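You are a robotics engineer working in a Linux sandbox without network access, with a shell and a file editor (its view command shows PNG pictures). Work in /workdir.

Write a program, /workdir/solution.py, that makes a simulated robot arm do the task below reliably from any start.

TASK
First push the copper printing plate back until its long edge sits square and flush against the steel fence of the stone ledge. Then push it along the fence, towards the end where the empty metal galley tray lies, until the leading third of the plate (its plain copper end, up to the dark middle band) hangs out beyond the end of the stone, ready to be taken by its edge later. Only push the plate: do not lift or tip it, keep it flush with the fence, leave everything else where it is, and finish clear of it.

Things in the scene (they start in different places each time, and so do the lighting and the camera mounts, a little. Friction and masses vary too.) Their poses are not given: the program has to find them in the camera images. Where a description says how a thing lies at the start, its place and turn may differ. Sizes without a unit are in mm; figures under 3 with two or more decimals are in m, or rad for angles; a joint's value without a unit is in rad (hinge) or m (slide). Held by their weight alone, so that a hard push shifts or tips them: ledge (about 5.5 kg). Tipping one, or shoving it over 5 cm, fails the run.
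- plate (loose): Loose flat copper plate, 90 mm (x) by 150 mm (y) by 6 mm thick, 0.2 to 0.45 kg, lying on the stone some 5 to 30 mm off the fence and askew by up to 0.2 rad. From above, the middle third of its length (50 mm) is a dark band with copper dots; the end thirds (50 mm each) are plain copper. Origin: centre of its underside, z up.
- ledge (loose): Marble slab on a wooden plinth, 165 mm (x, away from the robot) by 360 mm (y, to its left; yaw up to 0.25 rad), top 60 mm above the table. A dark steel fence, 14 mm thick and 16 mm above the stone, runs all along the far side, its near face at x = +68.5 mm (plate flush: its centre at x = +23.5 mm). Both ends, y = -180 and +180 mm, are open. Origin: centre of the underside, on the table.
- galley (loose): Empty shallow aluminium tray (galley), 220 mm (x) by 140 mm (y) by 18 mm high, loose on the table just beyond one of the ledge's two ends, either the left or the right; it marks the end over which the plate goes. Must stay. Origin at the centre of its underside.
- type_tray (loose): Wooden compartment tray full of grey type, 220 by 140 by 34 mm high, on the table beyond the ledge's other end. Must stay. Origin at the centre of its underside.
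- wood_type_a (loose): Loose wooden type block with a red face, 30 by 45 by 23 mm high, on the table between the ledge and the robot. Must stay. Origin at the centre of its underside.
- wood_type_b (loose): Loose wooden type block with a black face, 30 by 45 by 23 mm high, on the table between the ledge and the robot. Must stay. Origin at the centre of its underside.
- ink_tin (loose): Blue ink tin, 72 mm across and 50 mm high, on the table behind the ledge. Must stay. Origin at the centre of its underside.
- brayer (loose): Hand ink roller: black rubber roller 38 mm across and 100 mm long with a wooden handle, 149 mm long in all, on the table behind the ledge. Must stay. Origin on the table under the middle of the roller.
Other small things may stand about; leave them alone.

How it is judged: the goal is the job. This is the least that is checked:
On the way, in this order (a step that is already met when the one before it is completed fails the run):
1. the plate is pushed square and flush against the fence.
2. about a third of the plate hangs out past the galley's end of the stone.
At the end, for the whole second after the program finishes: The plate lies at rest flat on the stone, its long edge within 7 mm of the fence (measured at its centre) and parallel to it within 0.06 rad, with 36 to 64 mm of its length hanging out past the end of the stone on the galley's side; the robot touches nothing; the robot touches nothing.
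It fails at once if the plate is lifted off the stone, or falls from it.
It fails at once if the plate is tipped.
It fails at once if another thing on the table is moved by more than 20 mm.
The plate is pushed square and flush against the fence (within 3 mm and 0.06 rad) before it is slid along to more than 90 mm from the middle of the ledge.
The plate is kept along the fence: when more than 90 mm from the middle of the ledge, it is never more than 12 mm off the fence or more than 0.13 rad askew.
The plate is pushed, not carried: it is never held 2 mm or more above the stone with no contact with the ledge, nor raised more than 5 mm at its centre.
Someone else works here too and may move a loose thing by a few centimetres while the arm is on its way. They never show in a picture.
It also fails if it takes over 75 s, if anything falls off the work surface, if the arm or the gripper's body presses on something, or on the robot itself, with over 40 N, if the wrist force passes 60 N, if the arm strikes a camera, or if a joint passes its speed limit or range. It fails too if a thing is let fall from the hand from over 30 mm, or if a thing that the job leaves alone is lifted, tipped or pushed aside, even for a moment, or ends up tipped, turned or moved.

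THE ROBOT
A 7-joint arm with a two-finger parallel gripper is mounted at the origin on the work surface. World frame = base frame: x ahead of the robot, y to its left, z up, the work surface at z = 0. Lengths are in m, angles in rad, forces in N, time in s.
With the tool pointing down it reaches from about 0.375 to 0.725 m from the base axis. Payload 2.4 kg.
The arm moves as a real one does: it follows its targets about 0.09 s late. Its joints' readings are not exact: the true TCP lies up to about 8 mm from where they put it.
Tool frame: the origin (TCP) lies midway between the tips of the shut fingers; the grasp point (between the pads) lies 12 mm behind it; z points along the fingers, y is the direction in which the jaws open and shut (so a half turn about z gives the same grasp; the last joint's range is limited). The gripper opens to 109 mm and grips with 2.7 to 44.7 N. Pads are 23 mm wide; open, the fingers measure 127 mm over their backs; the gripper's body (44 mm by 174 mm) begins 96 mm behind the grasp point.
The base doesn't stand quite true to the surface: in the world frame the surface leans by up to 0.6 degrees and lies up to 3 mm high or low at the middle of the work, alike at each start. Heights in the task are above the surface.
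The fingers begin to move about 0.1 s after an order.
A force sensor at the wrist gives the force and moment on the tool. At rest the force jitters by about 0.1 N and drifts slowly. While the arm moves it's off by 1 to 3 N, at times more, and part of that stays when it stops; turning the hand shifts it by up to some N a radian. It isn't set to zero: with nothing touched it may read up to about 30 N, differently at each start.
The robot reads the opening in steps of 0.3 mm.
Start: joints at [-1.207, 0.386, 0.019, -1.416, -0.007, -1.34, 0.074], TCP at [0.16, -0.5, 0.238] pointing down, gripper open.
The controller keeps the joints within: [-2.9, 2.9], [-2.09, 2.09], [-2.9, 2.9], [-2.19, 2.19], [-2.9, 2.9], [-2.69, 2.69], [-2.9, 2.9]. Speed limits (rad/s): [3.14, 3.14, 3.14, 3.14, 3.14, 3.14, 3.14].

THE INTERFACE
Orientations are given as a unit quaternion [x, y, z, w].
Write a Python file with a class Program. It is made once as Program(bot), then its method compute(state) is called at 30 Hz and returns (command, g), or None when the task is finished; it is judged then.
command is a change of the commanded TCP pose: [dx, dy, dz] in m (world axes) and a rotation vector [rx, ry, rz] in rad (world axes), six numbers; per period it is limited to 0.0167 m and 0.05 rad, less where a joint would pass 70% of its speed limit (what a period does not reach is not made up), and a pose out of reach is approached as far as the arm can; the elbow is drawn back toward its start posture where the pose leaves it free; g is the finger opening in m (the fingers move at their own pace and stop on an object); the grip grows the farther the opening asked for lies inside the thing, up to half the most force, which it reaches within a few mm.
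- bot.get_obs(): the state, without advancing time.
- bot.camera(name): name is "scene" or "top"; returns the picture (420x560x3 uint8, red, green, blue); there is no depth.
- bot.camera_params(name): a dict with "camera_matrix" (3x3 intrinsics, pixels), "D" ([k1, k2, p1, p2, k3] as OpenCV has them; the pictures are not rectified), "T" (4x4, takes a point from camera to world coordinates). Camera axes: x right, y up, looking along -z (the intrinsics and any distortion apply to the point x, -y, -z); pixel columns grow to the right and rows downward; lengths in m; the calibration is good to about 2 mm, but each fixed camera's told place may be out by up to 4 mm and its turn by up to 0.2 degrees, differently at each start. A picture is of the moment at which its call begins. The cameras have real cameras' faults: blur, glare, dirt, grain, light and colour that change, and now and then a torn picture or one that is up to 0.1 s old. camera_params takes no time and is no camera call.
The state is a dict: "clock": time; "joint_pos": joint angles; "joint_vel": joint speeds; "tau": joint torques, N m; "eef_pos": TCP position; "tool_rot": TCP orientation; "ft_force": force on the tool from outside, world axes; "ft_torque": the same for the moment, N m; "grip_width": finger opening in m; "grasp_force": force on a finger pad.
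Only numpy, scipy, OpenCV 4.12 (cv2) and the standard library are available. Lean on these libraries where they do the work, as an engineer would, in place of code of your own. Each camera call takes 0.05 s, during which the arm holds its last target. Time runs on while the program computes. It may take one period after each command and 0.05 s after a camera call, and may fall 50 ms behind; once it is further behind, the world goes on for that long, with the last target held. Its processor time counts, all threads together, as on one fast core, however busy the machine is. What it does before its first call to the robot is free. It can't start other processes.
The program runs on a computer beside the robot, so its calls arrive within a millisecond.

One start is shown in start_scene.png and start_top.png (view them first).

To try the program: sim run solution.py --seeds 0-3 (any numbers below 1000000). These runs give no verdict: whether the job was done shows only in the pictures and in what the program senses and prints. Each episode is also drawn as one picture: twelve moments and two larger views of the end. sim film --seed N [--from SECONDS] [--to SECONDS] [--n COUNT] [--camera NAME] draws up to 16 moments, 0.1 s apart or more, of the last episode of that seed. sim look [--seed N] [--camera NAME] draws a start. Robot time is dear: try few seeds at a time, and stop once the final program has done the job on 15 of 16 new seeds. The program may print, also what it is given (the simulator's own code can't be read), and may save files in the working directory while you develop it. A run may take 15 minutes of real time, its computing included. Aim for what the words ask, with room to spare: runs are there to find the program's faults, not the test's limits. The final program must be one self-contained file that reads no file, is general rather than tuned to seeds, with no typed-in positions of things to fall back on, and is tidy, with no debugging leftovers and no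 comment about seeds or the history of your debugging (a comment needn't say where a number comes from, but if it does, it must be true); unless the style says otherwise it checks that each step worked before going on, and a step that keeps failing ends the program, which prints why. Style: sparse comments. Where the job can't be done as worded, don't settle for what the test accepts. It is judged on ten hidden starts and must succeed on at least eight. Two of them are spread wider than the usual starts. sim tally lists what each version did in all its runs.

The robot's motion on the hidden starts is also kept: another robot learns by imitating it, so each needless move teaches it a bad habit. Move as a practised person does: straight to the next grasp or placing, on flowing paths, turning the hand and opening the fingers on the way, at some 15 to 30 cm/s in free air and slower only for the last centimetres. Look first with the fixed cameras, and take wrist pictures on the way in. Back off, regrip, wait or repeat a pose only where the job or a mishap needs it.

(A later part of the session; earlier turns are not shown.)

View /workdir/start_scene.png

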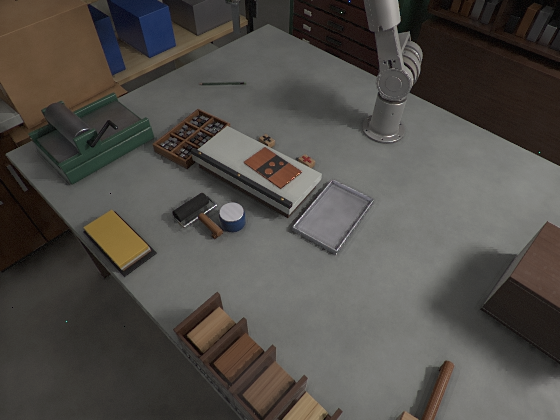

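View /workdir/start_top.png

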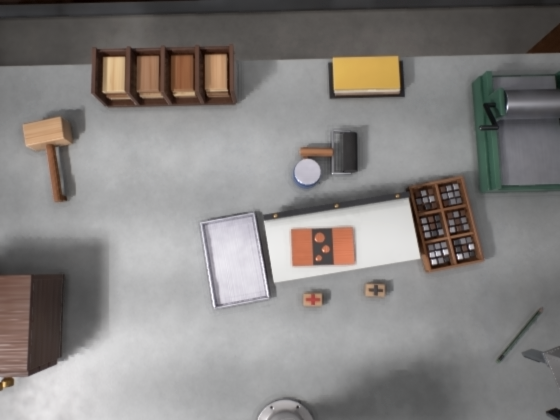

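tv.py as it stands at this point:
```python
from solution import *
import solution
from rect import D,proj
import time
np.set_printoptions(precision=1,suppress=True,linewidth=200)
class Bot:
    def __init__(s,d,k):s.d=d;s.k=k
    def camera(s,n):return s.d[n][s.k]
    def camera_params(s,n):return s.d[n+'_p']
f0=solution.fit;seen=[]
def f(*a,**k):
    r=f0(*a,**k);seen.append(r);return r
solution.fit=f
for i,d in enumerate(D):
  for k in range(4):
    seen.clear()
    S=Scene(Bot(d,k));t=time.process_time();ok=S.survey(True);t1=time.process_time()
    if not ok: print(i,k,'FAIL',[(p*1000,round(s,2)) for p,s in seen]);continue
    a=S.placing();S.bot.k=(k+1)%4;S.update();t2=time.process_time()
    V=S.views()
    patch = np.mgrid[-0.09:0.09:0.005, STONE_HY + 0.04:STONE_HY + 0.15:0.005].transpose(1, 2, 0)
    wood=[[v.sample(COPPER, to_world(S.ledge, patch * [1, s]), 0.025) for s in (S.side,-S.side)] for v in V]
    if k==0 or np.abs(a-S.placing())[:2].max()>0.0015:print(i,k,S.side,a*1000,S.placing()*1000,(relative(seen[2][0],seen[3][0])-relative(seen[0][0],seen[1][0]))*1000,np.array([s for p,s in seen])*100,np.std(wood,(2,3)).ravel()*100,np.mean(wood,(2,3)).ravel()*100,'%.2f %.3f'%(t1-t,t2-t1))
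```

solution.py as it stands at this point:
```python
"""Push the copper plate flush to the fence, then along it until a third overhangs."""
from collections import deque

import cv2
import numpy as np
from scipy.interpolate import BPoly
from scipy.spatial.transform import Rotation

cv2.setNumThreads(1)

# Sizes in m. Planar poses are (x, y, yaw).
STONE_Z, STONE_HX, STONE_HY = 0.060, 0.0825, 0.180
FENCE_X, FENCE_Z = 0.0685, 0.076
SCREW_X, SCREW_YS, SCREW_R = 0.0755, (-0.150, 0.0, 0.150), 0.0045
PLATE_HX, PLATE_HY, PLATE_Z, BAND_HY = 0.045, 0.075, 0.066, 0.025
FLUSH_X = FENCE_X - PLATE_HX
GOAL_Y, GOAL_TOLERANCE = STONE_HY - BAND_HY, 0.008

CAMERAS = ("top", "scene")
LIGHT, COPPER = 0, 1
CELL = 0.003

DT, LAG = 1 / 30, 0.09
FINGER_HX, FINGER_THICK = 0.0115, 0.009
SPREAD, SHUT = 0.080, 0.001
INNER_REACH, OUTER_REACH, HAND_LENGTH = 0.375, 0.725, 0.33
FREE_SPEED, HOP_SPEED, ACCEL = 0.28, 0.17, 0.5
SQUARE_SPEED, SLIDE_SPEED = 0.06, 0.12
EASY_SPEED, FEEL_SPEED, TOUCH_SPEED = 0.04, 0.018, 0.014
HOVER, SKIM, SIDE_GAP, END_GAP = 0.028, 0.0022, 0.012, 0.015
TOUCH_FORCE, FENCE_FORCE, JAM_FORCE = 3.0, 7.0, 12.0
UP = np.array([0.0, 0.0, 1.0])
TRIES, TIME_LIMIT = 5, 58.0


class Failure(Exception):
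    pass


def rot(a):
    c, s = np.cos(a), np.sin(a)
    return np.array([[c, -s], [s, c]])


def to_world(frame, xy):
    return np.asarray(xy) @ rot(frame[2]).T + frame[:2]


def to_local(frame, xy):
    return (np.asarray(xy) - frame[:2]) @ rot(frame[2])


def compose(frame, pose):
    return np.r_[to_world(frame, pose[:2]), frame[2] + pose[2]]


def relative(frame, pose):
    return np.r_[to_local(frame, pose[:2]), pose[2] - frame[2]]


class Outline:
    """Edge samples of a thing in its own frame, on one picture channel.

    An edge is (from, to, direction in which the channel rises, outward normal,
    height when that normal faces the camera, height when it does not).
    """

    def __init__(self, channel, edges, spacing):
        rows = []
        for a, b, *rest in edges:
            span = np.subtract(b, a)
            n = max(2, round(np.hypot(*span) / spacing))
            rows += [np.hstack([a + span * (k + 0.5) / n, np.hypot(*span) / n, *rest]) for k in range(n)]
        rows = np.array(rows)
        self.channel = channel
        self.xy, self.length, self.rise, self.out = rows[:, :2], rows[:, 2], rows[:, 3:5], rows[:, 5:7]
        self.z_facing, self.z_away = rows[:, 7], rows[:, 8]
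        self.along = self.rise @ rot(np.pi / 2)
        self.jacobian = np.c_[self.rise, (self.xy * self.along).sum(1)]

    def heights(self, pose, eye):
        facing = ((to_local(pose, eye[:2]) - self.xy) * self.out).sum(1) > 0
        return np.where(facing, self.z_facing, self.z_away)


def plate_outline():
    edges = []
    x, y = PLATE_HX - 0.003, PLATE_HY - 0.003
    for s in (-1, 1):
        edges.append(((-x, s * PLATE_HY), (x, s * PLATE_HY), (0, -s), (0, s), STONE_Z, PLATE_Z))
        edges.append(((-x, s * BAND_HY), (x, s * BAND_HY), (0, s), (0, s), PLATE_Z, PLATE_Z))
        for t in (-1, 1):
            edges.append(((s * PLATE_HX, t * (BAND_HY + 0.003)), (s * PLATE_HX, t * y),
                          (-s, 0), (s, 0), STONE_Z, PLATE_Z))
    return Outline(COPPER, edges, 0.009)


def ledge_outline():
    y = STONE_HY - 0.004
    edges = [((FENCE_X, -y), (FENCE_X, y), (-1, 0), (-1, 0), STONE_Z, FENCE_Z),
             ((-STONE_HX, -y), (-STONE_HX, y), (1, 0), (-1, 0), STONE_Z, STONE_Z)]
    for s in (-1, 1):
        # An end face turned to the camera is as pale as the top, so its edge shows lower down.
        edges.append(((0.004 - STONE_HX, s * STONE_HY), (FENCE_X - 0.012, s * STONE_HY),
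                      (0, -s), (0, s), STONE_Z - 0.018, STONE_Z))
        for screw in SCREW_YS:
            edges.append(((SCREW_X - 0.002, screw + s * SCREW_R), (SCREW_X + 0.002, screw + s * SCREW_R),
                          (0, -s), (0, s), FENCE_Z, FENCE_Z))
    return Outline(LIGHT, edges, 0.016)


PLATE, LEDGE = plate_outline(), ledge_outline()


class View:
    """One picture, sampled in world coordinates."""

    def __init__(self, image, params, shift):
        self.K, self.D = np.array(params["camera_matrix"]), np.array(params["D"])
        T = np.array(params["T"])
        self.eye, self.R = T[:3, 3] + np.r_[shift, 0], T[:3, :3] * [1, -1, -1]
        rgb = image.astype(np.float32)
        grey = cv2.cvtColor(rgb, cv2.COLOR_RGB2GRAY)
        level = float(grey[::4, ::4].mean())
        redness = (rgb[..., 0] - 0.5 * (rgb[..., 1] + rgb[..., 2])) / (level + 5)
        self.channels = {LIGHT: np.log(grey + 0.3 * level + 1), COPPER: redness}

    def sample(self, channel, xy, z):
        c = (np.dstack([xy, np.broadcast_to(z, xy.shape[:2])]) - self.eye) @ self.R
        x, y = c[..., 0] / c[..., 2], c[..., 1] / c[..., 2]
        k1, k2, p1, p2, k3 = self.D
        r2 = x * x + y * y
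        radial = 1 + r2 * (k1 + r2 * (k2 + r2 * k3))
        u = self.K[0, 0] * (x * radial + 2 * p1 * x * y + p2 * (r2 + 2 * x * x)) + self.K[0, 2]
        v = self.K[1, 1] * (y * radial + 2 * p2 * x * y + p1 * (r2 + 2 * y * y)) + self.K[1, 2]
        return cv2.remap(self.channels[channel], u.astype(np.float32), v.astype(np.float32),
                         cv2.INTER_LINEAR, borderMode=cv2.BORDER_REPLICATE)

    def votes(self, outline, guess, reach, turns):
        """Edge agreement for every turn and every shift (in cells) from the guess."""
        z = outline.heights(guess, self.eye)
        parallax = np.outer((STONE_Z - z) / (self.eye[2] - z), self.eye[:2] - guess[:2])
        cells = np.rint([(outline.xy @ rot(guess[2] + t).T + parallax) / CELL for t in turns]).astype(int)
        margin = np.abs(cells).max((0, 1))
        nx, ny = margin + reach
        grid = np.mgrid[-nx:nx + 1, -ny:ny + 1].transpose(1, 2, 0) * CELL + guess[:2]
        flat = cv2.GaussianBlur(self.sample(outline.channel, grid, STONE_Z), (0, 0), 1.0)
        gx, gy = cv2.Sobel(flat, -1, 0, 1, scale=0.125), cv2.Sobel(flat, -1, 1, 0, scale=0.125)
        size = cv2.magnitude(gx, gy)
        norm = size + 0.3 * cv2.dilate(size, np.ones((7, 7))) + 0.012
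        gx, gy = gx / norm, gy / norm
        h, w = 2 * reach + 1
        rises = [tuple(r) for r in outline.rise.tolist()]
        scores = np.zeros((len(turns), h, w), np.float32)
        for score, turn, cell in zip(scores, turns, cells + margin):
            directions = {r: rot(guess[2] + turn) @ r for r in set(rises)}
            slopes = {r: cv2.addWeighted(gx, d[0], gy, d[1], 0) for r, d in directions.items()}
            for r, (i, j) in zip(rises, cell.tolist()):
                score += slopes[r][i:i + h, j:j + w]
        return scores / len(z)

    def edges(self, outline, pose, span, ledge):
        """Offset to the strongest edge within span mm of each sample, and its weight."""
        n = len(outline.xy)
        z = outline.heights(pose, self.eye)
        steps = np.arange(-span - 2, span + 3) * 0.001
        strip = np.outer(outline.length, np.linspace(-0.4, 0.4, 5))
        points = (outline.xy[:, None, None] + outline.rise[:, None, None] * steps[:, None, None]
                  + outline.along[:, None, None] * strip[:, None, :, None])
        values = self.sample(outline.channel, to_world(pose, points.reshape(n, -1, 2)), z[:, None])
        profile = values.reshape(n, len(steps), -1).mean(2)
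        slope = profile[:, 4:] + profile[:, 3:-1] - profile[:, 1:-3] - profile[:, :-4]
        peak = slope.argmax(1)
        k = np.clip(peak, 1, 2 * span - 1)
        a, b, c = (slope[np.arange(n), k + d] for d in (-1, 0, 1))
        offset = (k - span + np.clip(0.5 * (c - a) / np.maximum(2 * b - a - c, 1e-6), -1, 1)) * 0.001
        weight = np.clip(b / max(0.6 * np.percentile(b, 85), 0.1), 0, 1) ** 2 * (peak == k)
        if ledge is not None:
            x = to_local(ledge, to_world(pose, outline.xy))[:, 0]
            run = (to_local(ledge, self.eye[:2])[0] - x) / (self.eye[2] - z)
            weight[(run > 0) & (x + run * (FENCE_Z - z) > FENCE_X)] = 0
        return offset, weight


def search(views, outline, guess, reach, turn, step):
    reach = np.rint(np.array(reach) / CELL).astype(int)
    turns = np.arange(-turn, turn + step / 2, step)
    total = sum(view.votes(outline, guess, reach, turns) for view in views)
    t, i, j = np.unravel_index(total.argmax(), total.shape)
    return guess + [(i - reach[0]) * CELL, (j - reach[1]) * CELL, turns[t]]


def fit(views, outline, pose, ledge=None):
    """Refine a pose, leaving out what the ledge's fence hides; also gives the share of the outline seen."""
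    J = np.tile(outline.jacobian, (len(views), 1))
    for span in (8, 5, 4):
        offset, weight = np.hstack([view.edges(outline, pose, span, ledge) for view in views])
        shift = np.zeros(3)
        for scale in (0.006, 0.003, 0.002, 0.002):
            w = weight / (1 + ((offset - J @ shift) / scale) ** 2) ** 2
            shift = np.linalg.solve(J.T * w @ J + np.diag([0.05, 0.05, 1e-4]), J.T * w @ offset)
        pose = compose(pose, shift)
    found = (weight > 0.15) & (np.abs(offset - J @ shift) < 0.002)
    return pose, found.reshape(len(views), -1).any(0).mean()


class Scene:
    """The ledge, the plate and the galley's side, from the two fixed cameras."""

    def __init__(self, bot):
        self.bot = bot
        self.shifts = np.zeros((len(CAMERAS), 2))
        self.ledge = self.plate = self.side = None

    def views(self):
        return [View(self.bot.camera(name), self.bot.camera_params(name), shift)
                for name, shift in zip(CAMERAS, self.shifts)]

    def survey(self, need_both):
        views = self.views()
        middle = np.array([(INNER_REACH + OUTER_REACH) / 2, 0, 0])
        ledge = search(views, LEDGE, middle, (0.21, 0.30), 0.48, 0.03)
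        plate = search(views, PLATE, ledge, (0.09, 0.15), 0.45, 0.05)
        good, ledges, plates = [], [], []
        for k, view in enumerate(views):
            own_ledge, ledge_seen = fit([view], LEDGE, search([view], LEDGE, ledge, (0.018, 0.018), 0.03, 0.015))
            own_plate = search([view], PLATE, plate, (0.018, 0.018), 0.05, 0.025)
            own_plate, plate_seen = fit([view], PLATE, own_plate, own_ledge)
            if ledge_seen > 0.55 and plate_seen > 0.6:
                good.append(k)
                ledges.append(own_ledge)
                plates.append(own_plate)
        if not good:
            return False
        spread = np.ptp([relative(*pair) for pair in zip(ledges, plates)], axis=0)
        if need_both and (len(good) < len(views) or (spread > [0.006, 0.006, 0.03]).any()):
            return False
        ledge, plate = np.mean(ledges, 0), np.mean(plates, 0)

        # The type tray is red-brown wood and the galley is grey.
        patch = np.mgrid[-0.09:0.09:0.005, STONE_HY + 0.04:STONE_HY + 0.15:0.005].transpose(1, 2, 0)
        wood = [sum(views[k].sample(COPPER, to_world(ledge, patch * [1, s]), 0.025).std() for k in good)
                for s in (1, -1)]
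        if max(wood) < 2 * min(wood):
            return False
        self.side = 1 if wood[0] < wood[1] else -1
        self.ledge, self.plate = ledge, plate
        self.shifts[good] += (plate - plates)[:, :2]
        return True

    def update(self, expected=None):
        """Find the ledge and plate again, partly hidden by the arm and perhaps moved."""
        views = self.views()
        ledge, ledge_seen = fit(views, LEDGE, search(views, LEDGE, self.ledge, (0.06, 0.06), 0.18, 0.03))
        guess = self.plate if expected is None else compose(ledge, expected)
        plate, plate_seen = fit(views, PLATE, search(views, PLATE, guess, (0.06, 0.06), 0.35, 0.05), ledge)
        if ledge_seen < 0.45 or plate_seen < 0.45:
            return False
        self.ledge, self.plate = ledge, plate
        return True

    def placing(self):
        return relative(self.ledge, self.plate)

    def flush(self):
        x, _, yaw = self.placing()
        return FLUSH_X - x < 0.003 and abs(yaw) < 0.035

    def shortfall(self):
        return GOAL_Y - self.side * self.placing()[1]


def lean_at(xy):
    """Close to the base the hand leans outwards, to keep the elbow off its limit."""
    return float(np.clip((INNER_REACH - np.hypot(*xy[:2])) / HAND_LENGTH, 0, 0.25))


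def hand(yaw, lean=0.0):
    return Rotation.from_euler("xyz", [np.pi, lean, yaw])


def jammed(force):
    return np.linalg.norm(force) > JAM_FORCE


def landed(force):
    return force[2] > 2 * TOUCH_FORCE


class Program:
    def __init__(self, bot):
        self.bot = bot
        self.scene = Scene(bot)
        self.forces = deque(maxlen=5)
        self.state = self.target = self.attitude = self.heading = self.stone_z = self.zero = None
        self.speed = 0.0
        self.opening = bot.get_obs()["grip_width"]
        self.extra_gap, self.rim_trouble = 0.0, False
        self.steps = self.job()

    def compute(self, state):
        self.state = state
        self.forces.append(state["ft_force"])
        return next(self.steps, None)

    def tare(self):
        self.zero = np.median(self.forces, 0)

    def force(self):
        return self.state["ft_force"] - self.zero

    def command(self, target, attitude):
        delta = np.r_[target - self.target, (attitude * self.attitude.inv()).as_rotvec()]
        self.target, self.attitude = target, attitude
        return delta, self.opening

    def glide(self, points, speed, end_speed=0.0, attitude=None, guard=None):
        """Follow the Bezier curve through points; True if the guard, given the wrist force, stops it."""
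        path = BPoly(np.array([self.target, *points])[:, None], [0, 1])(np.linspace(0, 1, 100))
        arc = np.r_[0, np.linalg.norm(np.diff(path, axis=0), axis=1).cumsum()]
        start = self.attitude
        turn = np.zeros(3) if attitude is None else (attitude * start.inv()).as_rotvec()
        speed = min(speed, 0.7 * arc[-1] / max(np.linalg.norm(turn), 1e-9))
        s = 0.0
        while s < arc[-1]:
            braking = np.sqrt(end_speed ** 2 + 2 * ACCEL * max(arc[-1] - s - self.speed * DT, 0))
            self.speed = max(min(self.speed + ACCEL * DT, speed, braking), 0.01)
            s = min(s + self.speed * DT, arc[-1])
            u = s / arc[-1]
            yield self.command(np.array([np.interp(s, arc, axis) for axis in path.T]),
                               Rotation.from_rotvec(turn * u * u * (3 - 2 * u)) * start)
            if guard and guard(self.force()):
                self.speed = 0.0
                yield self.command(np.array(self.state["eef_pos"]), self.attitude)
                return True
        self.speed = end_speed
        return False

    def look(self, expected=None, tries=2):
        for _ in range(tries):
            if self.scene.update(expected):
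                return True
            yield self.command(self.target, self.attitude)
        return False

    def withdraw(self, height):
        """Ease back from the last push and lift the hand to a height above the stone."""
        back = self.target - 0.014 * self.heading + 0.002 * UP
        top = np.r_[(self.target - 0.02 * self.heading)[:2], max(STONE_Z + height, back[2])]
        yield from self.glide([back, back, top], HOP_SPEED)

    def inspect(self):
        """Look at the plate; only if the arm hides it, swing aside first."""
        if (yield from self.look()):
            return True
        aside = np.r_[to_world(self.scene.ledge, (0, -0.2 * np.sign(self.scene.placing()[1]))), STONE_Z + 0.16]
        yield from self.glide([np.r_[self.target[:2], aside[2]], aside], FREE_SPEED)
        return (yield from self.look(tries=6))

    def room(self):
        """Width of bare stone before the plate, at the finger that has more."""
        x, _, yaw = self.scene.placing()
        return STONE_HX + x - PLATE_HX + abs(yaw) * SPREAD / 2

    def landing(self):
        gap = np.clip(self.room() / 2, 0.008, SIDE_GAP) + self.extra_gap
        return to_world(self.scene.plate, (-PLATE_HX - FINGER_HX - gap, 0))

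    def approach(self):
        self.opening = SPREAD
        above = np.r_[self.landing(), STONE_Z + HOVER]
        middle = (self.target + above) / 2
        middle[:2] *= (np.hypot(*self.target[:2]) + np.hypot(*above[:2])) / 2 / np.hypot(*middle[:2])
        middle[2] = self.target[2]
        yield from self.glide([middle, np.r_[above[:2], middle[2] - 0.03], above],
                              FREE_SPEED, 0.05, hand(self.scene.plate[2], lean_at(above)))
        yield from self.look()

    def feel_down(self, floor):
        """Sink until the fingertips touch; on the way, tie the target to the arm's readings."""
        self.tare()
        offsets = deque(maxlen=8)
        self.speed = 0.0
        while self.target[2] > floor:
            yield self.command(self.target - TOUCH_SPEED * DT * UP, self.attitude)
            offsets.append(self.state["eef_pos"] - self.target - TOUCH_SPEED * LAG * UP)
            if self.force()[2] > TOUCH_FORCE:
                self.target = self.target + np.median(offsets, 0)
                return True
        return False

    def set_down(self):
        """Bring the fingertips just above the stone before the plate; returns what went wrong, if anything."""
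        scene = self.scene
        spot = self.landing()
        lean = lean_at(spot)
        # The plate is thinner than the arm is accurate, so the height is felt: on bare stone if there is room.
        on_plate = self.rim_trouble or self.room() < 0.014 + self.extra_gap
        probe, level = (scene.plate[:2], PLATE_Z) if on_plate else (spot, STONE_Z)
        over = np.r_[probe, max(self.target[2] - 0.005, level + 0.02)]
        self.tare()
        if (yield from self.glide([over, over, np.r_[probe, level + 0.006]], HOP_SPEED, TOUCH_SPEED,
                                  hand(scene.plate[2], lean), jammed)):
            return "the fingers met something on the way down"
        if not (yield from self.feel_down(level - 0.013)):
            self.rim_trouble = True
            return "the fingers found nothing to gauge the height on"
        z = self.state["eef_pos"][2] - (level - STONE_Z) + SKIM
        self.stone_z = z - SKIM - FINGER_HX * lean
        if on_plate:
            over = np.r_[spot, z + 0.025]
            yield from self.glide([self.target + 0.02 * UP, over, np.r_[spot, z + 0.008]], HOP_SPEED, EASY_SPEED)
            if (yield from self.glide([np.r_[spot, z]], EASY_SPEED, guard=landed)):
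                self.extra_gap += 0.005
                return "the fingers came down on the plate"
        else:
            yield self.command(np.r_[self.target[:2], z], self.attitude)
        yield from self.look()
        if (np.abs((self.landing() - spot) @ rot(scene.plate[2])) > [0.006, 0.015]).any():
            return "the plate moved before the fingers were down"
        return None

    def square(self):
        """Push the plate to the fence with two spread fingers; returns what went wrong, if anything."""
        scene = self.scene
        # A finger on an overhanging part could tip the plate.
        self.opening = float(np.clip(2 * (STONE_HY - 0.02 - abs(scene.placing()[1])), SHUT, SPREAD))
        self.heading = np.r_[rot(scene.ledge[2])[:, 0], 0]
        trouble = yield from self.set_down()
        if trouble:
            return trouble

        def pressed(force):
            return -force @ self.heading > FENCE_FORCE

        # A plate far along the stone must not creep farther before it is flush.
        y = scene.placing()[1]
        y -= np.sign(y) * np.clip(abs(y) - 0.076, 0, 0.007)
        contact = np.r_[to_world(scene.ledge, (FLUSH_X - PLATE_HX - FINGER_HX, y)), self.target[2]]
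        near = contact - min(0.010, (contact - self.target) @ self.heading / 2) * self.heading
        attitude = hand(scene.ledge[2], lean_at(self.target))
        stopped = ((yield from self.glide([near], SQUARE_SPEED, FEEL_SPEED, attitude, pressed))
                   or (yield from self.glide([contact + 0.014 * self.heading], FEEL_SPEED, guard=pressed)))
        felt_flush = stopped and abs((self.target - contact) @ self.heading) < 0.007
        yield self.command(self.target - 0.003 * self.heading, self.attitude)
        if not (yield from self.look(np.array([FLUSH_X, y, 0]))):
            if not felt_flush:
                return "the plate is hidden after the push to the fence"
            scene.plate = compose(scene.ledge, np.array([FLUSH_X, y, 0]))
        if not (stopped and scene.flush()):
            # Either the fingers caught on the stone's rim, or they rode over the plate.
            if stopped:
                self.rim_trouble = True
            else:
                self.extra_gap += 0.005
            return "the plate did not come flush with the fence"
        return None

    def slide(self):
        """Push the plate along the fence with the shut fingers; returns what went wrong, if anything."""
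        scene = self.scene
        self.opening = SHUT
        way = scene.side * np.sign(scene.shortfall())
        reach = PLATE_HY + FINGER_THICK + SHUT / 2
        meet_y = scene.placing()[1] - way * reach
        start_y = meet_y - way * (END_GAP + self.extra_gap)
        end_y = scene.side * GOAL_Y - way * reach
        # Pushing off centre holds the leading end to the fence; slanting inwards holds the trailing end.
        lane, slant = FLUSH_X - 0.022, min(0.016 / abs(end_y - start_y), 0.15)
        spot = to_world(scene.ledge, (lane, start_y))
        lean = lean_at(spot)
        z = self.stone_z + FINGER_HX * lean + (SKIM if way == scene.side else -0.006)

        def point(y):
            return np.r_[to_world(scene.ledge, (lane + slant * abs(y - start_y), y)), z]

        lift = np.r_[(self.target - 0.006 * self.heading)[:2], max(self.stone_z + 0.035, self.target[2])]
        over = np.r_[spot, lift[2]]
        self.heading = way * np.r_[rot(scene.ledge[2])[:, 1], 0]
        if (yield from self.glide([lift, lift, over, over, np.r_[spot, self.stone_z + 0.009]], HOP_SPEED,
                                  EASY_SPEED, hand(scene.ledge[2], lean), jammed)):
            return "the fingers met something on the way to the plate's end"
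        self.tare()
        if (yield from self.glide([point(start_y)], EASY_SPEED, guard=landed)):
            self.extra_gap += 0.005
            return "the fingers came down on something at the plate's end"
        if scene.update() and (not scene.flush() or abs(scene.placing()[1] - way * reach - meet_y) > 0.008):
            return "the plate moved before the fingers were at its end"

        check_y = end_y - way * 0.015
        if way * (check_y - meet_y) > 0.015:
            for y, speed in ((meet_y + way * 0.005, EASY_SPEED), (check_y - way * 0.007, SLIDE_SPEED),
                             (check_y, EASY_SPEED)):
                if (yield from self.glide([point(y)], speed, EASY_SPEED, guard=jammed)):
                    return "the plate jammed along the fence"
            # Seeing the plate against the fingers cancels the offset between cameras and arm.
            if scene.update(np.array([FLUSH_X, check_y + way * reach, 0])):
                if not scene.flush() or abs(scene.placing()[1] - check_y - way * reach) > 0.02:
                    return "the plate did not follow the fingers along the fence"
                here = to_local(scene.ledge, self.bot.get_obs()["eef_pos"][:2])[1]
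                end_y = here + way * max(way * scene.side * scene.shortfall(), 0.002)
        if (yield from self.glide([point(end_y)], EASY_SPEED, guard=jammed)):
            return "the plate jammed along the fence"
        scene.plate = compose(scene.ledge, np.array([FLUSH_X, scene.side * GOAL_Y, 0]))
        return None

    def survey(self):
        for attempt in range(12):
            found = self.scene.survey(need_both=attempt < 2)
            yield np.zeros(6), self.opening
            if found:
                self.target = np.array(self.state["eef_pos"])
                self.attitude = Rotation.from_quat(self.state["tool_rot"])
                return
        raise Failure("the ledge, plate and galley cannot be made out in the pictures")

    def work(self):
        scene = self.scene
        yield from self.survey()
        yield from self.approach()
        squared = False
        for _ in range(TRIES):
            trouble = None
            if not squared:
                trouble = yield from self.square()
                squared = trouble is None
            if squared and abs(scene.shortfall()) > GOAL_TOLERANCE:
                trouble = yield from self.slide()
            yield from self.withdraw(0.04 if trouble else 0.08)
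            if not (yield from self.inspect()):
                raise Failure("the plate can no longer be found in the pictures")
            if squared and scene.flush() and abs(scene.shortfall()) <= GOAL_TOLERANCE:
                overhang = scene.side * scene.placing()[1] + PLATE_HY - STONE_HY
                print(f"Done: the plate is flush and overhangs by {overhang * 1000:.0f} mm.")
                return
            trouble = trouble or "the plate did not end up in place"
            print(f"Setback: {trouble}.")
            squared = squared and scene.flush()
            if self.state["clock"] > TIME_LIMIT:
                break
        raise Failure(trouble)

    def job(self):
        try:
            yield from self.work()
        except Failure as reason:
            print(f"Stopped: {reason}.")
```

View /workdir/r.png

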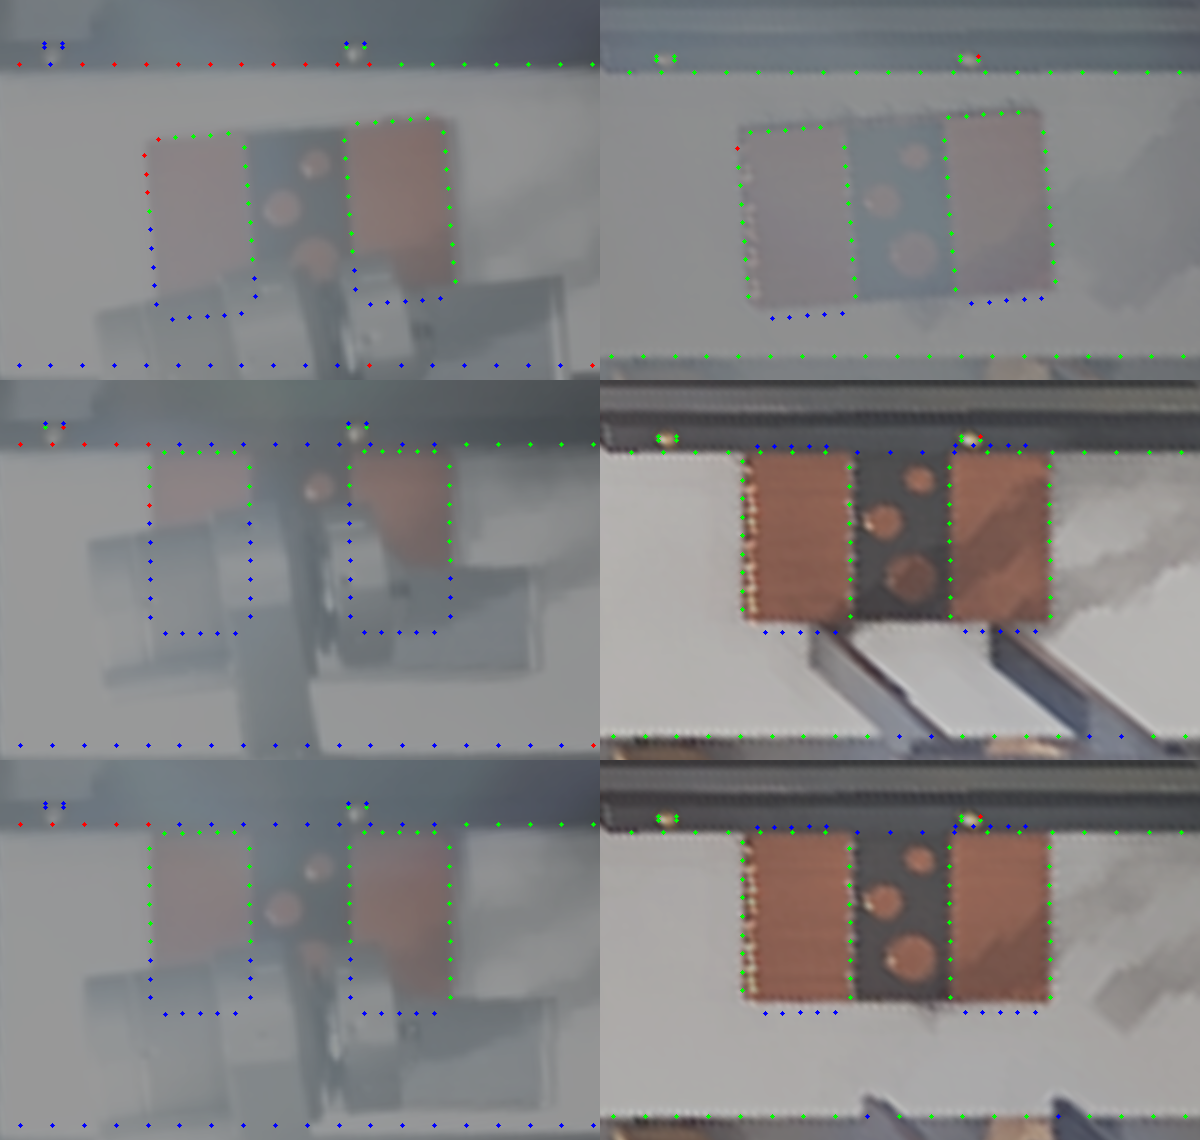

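```bash
cd /workdir; cat > replay.py <<'E'
import pickle,glob,sys,numpy as np,types
np.set_printoptions(precision=1,suppress=True,linewidth=220)
src=open('solution.py').read()
RUNS=[(f,pickle.load(open(f,'rb'))[1]) for f in sorted(glob.glob('ex/r*.pkl'))]
def ev(name,subs,verbose=False):
    s=src
    for a,b in subs:
        assert a in s,a
        s=s.replace(a,b)
    m=types.ModuleType('m');exec(s,m.__dict__)
    E=[];N=[]
    for f,P in RUNS:
        class B:
            i=0
            def camera(s,n): return P[s.i+(n=='scene')][1]
            def camera_params(s,n): return P[s.i+(n=='scene')][2]
        b=B();S=m.Scene(b)
        if not S.survey(True): print('survey retry',f);S.survey(False)
        e=[]
        for i,p in enumerate(P):
            if len(p)>3:
                b.i=i-1;old=m.relative(p[3],p[4])
                if not S.update(old): print('lost',f,i)
                if old[0]>17: e.append(S.placing()[[0,2]]-[0.0235,0])
        e=np.array(e[:5])*1e3;E+=list(e);N+=[f]*len(e)
        if verbose:print(f,e[:,0],e[:,1])
    E=np.array(E);print(name,'mean',E.mean(0),'sd %.2f'%E[:,0].std(),'min',E.min(0),'max',E.max(0),N[E[:,0].argmin()],N[E[:,0].argmax()])
sh='self.shifts[good] += (plate - plates)[:, :2]'
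L=(sh,'self.shifts[good] += (ledge - ledges)[:, :2]')
A=(sh,'self.shifts[good] += (ledge - ledges + plate - plates)[:, :2] / 2')
def Z(z): return [('(0, -s), (0, s), STONE_Z, PLATE_Z))','(0, -s), (0, s), %s, PLATE_Z))'%z),('(-s, 0), (s, 0), STONE_Z, PLATE_Z','(-s, 0), (s, 0), %s, PLATE_Z'%z)]
if __name__=='__main__':
    ev('base',[]);ev('ledge',[L]);ev('avg',[A])
    for z in(0.063,0.066):
        ev('z%s'%z,Z(z));ev('z%s ledge'%z,Z(z)+[L]);ev('z%s avg'%z,Z(z)+[A])
E
OMP_NUM_THREADS=1 python3 replay.py
```

```text
/workdir/replay.py:27: RuntimeWarning: Mean of empty slice.
  E=np.array(E);print(name,'mean',E.mean(0),'sd %.2f'%E[:,0].std(),'min',E.min(0),'max',E.max(0),N[E[:,0].argmin()],N[E[:,0].argmax()])
numpy/_core/_methods.py:144: RuntimeWarning: invalid value encountered in scalar divide
  ret = ret.dtype.type(ret / rcount)
Traceback (most recent call last):
  File "/workdir/replay.py", line 33, in <module>
    ev('base',[]);ev('ledge',[L]);ev('avg',[A])
    ~~^^^^^^^^^^^
  File "/workdir/replay.py", line 27, in ev
    E=np.array(E);print(name,'mean',E.mean(0),'sd %.2f'%E[:,0].std(),'min',E.min(0),'max',E.max(0),N[E[:,0].argmin()],N[E[:,0].argmax()])
                                                        ~^^^^^
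IndexError: too many indices for array: array is 1-dimensional, but 2 were indexed
```

```bash
cd /workdir; sed -i 's/old\[0\]>17/old[0]>0.017/' replay.py; OMP_NUM_THREADS=1 python3 replay.py
```

```text
base mean [0.  2.6] sd 1.31 min [-4.9 -8.7] max [ 1.6 15.9] ex/r479_-68.pkl ex/r574_15.pkl
ledge mean [0.5 1.6] sd 0.55 min [ -1.  -14.3] max [ 2.1 17.3] ex/r479_-68.pkl ex/r512_-77.pkl
avg mean [0.4 1.7] sd 0.69 min [ -2.6 -10.7] max [ 1.5 14.7] ex/r479_-68.pkl ex/r512_-77.pkl
z0.063 mean [0.4 1.7] sd 0.51 min [ -1.4 -10.2] max [ 1.4 17.1] ex/r479_-68.pkl ex/r470_143.pkl
z0.063 ledge mean [0.4 1.8] sd 0.48 min [ -1.  -11.6] max [ 1.6 15.5] ex/r479_-68.pkl ex/r512_-77.pkl
z0.063 avg mean [0.4 1.7] sd 0.48 min [ -1.2 -10.8] max [ 1.4 16.8] ex/r479_-68.pkl ex/r470_143.pkl
z0.066 mean [0.4 1.8] sd 0.46 min [ -1.8 -11.4] max [ 1.2 42.8] ex/r512_-77.pkl ex/r549_82.pkl
z0.066 ledge mean [0.2 3.2] sd 0.51 min [ -1.8 -10.8] max [ 1.3 46.6] ex/r512_-77.pkl ex/r512_-77.pkl
z0.066 avg mean [0.4 2.5] sd 0.46 min [ -1.8 -11. ] max [ 1.2 44.9] ex/r512_-77.pkl ex/r512_-77.pkl
```

```bash
cd /workdir; python3 - <<'E'
s=open('solution.py').read()
def R(a,b):
    global s
    assert s.count(a)==1,a
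    s=s.replace(a,b)
R('self.shifts[good] += (plate - plates)[:, :2]','self.shifts[good] += (ledge - ledges + plate - plates)[:, :2] / 2')
R('(0, -s), (0, s), STONE_Z, PLATE_Z))','(0, -s), (0, s), side_z, PLATE_Z))')
R('(-s, 0), (s, 0), STONE_Z, PLATE_Z','(-s, 0), (s, 0), side_z, PLATE_Z')
R('''    x, y = PLATE_HX - 0.003, PLATE_HY - 0.003
''','''    x, y = PLATE_HX - 0.003, PLATE_HY - 0.003
    # A side turned to the camera looks copper or dark with the light, so its edge is taken halfway up.
    side_z = (STONE_Z + PLATE_Z) / 2
''')
R('''        self.ledge = self.plate = self.side = None
''','''        self.ledge = self.plate = self.side = None
        self.flush_x = FLUSH_X
''')
R("return FLUSH_X - x < 0.003","return self.flush_x - x < 0.003")
R('''        if not (stopped and scene.flush()):
''','''        if felt_flush:
            # The felt contact settles a small disagreement with the pictures.
            scene.flush_x = np.clip(scene.placing()[0], FLUSH_X - 0.003, FLUSH_X)
        if not (stopped and scene.flush()):
''')
open('solution.py','w').write(s)
E
OMP_NUM_THREADS=1 python3 -c "
from replay import *
ev('final',[])"; OMP_NUM_THREADS=1 python3 tv.py | grep -c FAIL; sim run solution.py --seeds 1007,2000-2007 | grep -v -e printed -e drawn
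```

```text
final mean [0.4 1.7] sd 0.48 min [ -1.2 -10.8] max [ 1.4 16.8] ex/r479_-68.pkl ex/r470_143.pkl
1
seed 1007: ran (11.97 s, 0.07 s of it while the program computed)
  peaks (forces smoothed over 0.04 s; joint_speed as a share of its limit): {'wrist_N': 10.77, 'joint_speed': 0.17}
    Done: the plate is flush and overhangs by 51 mm.
seed 2000: ran (11.89 s, 0.06 s of it while the program computed)
  peaks (forces smoothed over 0.04 s; joint_speed as a share of its limit): {'wrist_N': 11.01, 'joint_speed': 0.16}
    Done: the plate is flush and overhangs by 53 mm.
seed 2001: ran (11.87 s, 0.1 s of it while the program computed)
  peaks (forces smoothed over 0.04 s; joint_speed as a share of its limit): {'wrist_N': 10.5, 'joint_speed': 0.14}
    Done: the plate is flush and overhangs by 52 mm.
seed 2002: ran (11.57 s, 0.11 s of it while the program computed)
  peaks (forces smoothed over 0.04 s; joint_speed as a share of its limit): {'wrist_N': 9.91, 'joint_speed': 0.16}
    Done: the plate is flush and overhangs by 53 mm.
seed 2003: ran (12.19 s, 0.06 s of it while the program computed)
  peaks (forces smoothed over 0.04 s; joint_speed as a share of its limit): {'wrist_N': 9.65, 'joint_speed': 0.17}
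    Done: the plate is flush and overhangs by 53 mm.
seed 2004: ran (12.09 s, 0.09 s of it while the program computed)
  peaks (forces smoothed over 0.04 s; joint_speed as a share of its limit): {'wrist_N': 10.96, 'joint_speed': 0.17}
    Done: the plate is flush and overhangs by 52 mm.
seed 2005: ran (12.33 s, 0.1 s of it while the program computed)
  peaks (forces smoothed over 0.04 s; joint_speed as a share of its limit): {'wrist_N': 11.11, 'joint_speed': 0.18}
    Done: the plate is flush and overhangs by 54 mm.
seed 2006: ran (11.51 s, 0.11 s of it while the program computed)
  peaks (forces smoothed over 0.04 s; joint_speed as a share of its limit): {'wrist_N': 11.92, 'joint_speed': 0.17}
    Done: the plate is flush and overhangs by 53 mm.
seed 2007: ran (12.43 s, 0.1 s of it while the program computed)
  peaks (forces smoothed over 0.04 s; joint_speed as a share of its limit): {'wrist_N': 10.45, 'joint_speed': 0.16}
    Done: the plate is flush and overhangs by 53 mm.
9 run
```

```bash
cd /workdir; sim run solution.py --seeds 2008-2015 | grep -v -e printed -e drawn; python3 - <<'E'
import cv2,glob,numpy as np
for h in range(2):
    ims=[]
    for s in range(2000+8*h,2008+8*h):
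        im=cv2.imread(glob.glob(f'pics/film_*_{s}.png')[-1])
        a=im[675+90:675+350,130:500];b=im[675+100:675+360,600+110:600+480]
        t=cv2.resize(np.hstack([a,b]),None,fx=1.25,fy=1.25,interpolation=cv2.INTER_CUBIC);cv2.putText(t,str(s),(5,20),0,.7,(0,255,255),2);ims.append(t)
    cv2.imwrite(f'end{h}.png',np.vstack([np.hstack(ims[2*i:2*i+2]) for i in range(4)]))
E
```

View /workdir/end0.png

View /workdir/end1.png

```text
seed 2008: ran (12.41 s, 0.07 s of it while the program computed)
  peaks (forces smoothed over 0.04 s; joint_speed as a share of its limit): {'wrist_N': 10.16, 'joint_speed': 0.17}
    Done: the plate is flush and overhangs by 50 mm.
seed 2009: ran (11.69 s, 0.09 s of it while the program computed)
  peaks (forces smoothed over 0.04 s; joint_speed as a share of its limit): {'wrist_N': 10.72, 'joint_speed': 0.15}
    Done: the plate is flush and overhangs by 53 mm.
seed 2010: ran (11.84 s, 0.11 s of it while the program computed)
  peaks (forces smoothed over 0.04 s; joint_speed as a share of its limit): {'wrist_N': 12.18, 'joint_speed': 0.17}
    Done: the plate is flush and overhangs by 53 mm.
seed 2011: ran (12.09 s, 0.09 s of it while the program computed)
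  peaks (forces smoothed over 0.04 s; joint_speed as a share of its limit): {'wrist_N': 9.36, 'joint_speed': 0.16}
    Done: the plate is flush and overhangs by 53 mm.
seed 2012: ran (12.27 s, 0.07 s of it while the program computed)
  peaks (forces smoothed over 0.04 s; joint_speed as a share of its limit): {'wrist_N': 10.35, 'joint_speed': 0.17}
    Done: the plate is flush and overhangs by 52 mm.
seed 2013: ran (11.96 s, 0.06 s of it while the program computed)
  peaks (forces smoothed over 0.04 s; joint_speed as a share of its limit): {'wrist_N': 10.64, 'joint_speed': 0.17}
    Done: the plate is flush and overhangs by 52 mm.
seed 2014: ran (13.12 s, 0.05 s of it while the program computed)
  peaks (forces smoothed over 0.04 s; joint_speed as a share of its limit): {'wrist_N': 10.6, 'joint_speed': 0.17}
    Done: the plate is flush and overhangs by 51 mm.
seed 2015: ran (12.44 s, 0.07 s of it while the program computed)
  peaks (forces smoothed over 0.04 s; joint_speed as a share of its limit): {'wrist_N': 10.87, 'joint_speed': 0.17}
    Done: the plate is flush and overhangs by 52 mm.
8 run
```

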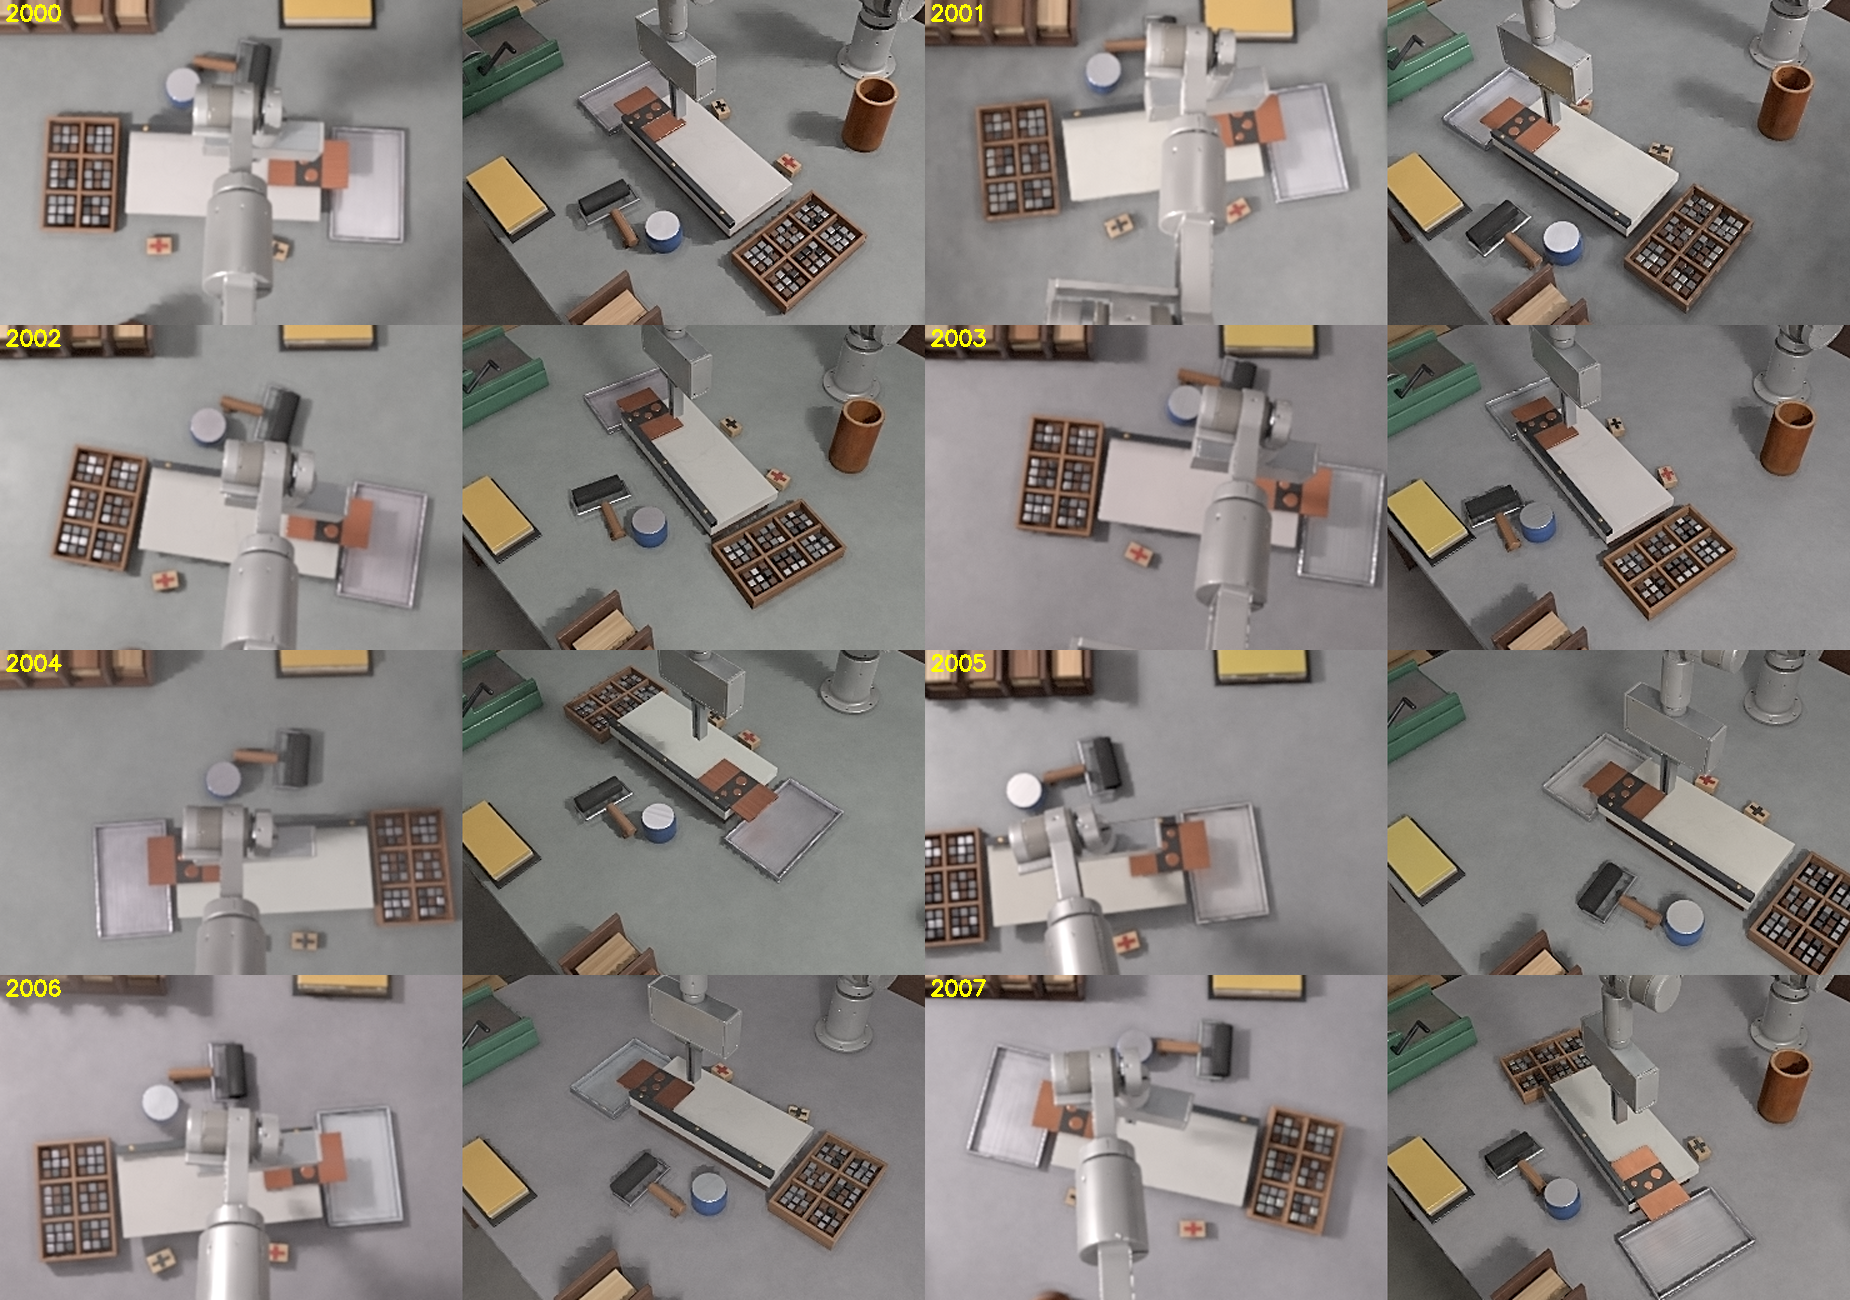

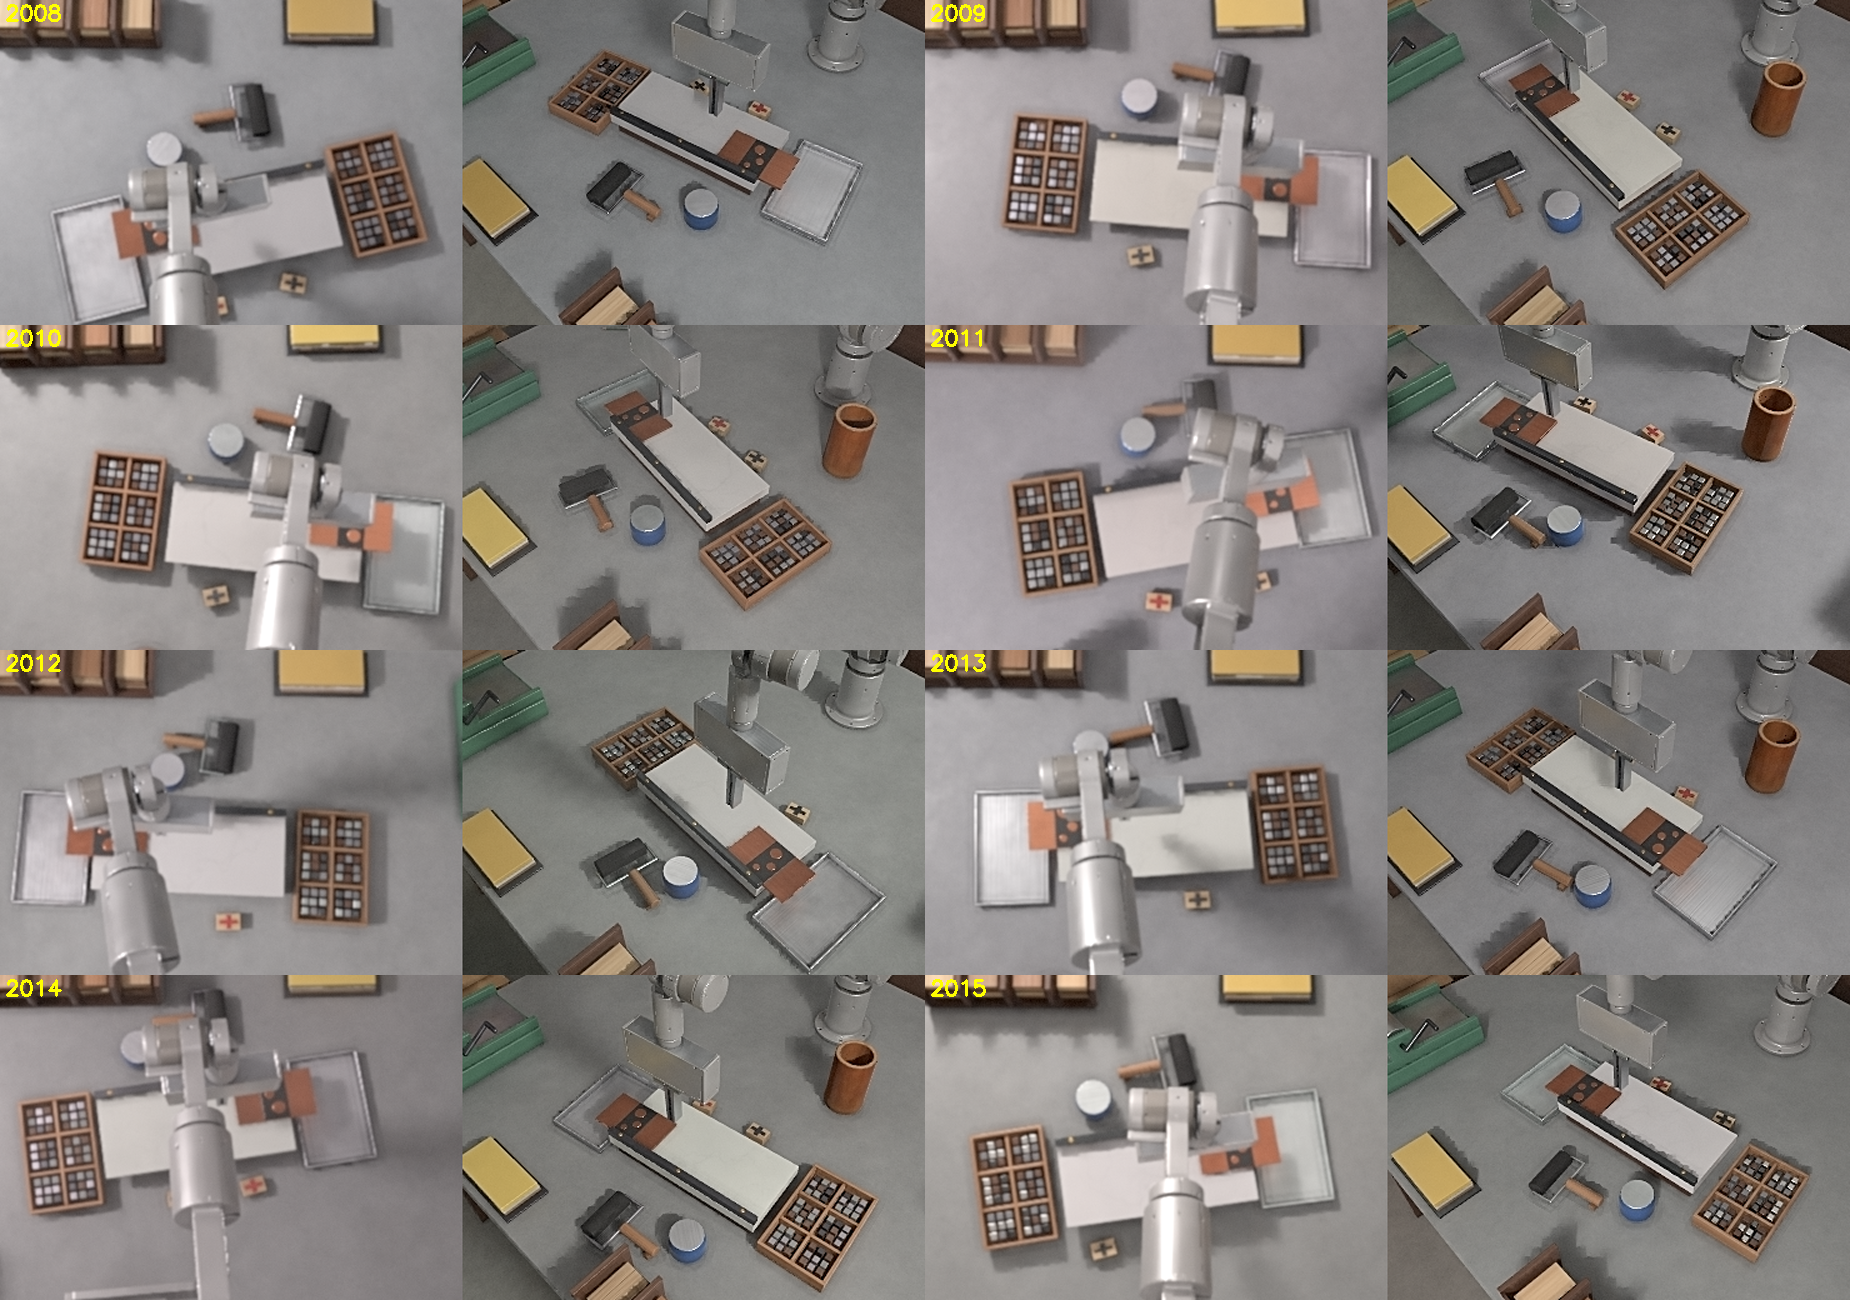

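```bash
cd /workdir; sim tally | tail -30; grep -nE "open\(|pickle|seed|^import|^from" solution.py; rm -rf fault*.py dev.py explore.py probe.py __pycache__; wc -l solution.py
```

```text
version 1, probe.py: 18 runs, on seeds 0-17; peak wrist force 0 N, highest fall 0 mm, largest shift of a thing to be left alone 0 mm
version 2, explore.py: 1 runs, on seeds 0; peak wrist force 11 N, highest fall 0 mm, largest shift of a thing to be left alone 0 mm
version 3, dev.py: 3 runs, on seeds 0-2; peak wrist force 10 N, highest fall 0 mm, largest shift of a thing to be left alone 0 mm
version 4, dev.py: 7 runs, on seeds 0,12-17; peak wrist force 15 N, highest fall 0 mm, largest shift of a thing to be left alone 0 mm
version 5, faultA.py: 1 runs, on seeds 13; peak wrist force 11 N, highest fall 0 mm, largest shift of a thing to be left alone 0 mm
version 6, faultB.py: 1 runs, on seeds 20; peak wrist force 12 N, highest fall 0 mm, largest shift of a thing to be left alone 0 mm
version 7, dev.py: 8 runs, on seeds 3-10; peak wrist force 15 N, highest fall 0 mm, largest shift of a thing to be left alone 0 mm
version 8, faultC.py: 1 runs, on seeds 6; peak wrist force 10 N, highest fall 0 mm, largest shift of a thing to be left alone 0 mm
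version 9, solution.py: 8 runs, on seeds 1000-1007; peak wrist force 12 N, highest fall 0 mm, largest shift of a thing to be left alone 0 mm
version 10, dev.py: 1 runs, on seeds 1007; peak wrist force 11 N, highest fall 0 mm, largest shift of a thing to be left alone 0 mm
version 11, solution.py as it stands: 17 runs, on seeds 1007,2000-2015; peak wrist force 12 N, highest fall 0 mm, largest shift of a thing to be left alone 0 mm
2:from collections import deque
4:import cv2
5:import numpy as np
6:from scipy.interpolate import BPoly
7:from scipy.spatial.transform import Rotation
553 solution.py
```

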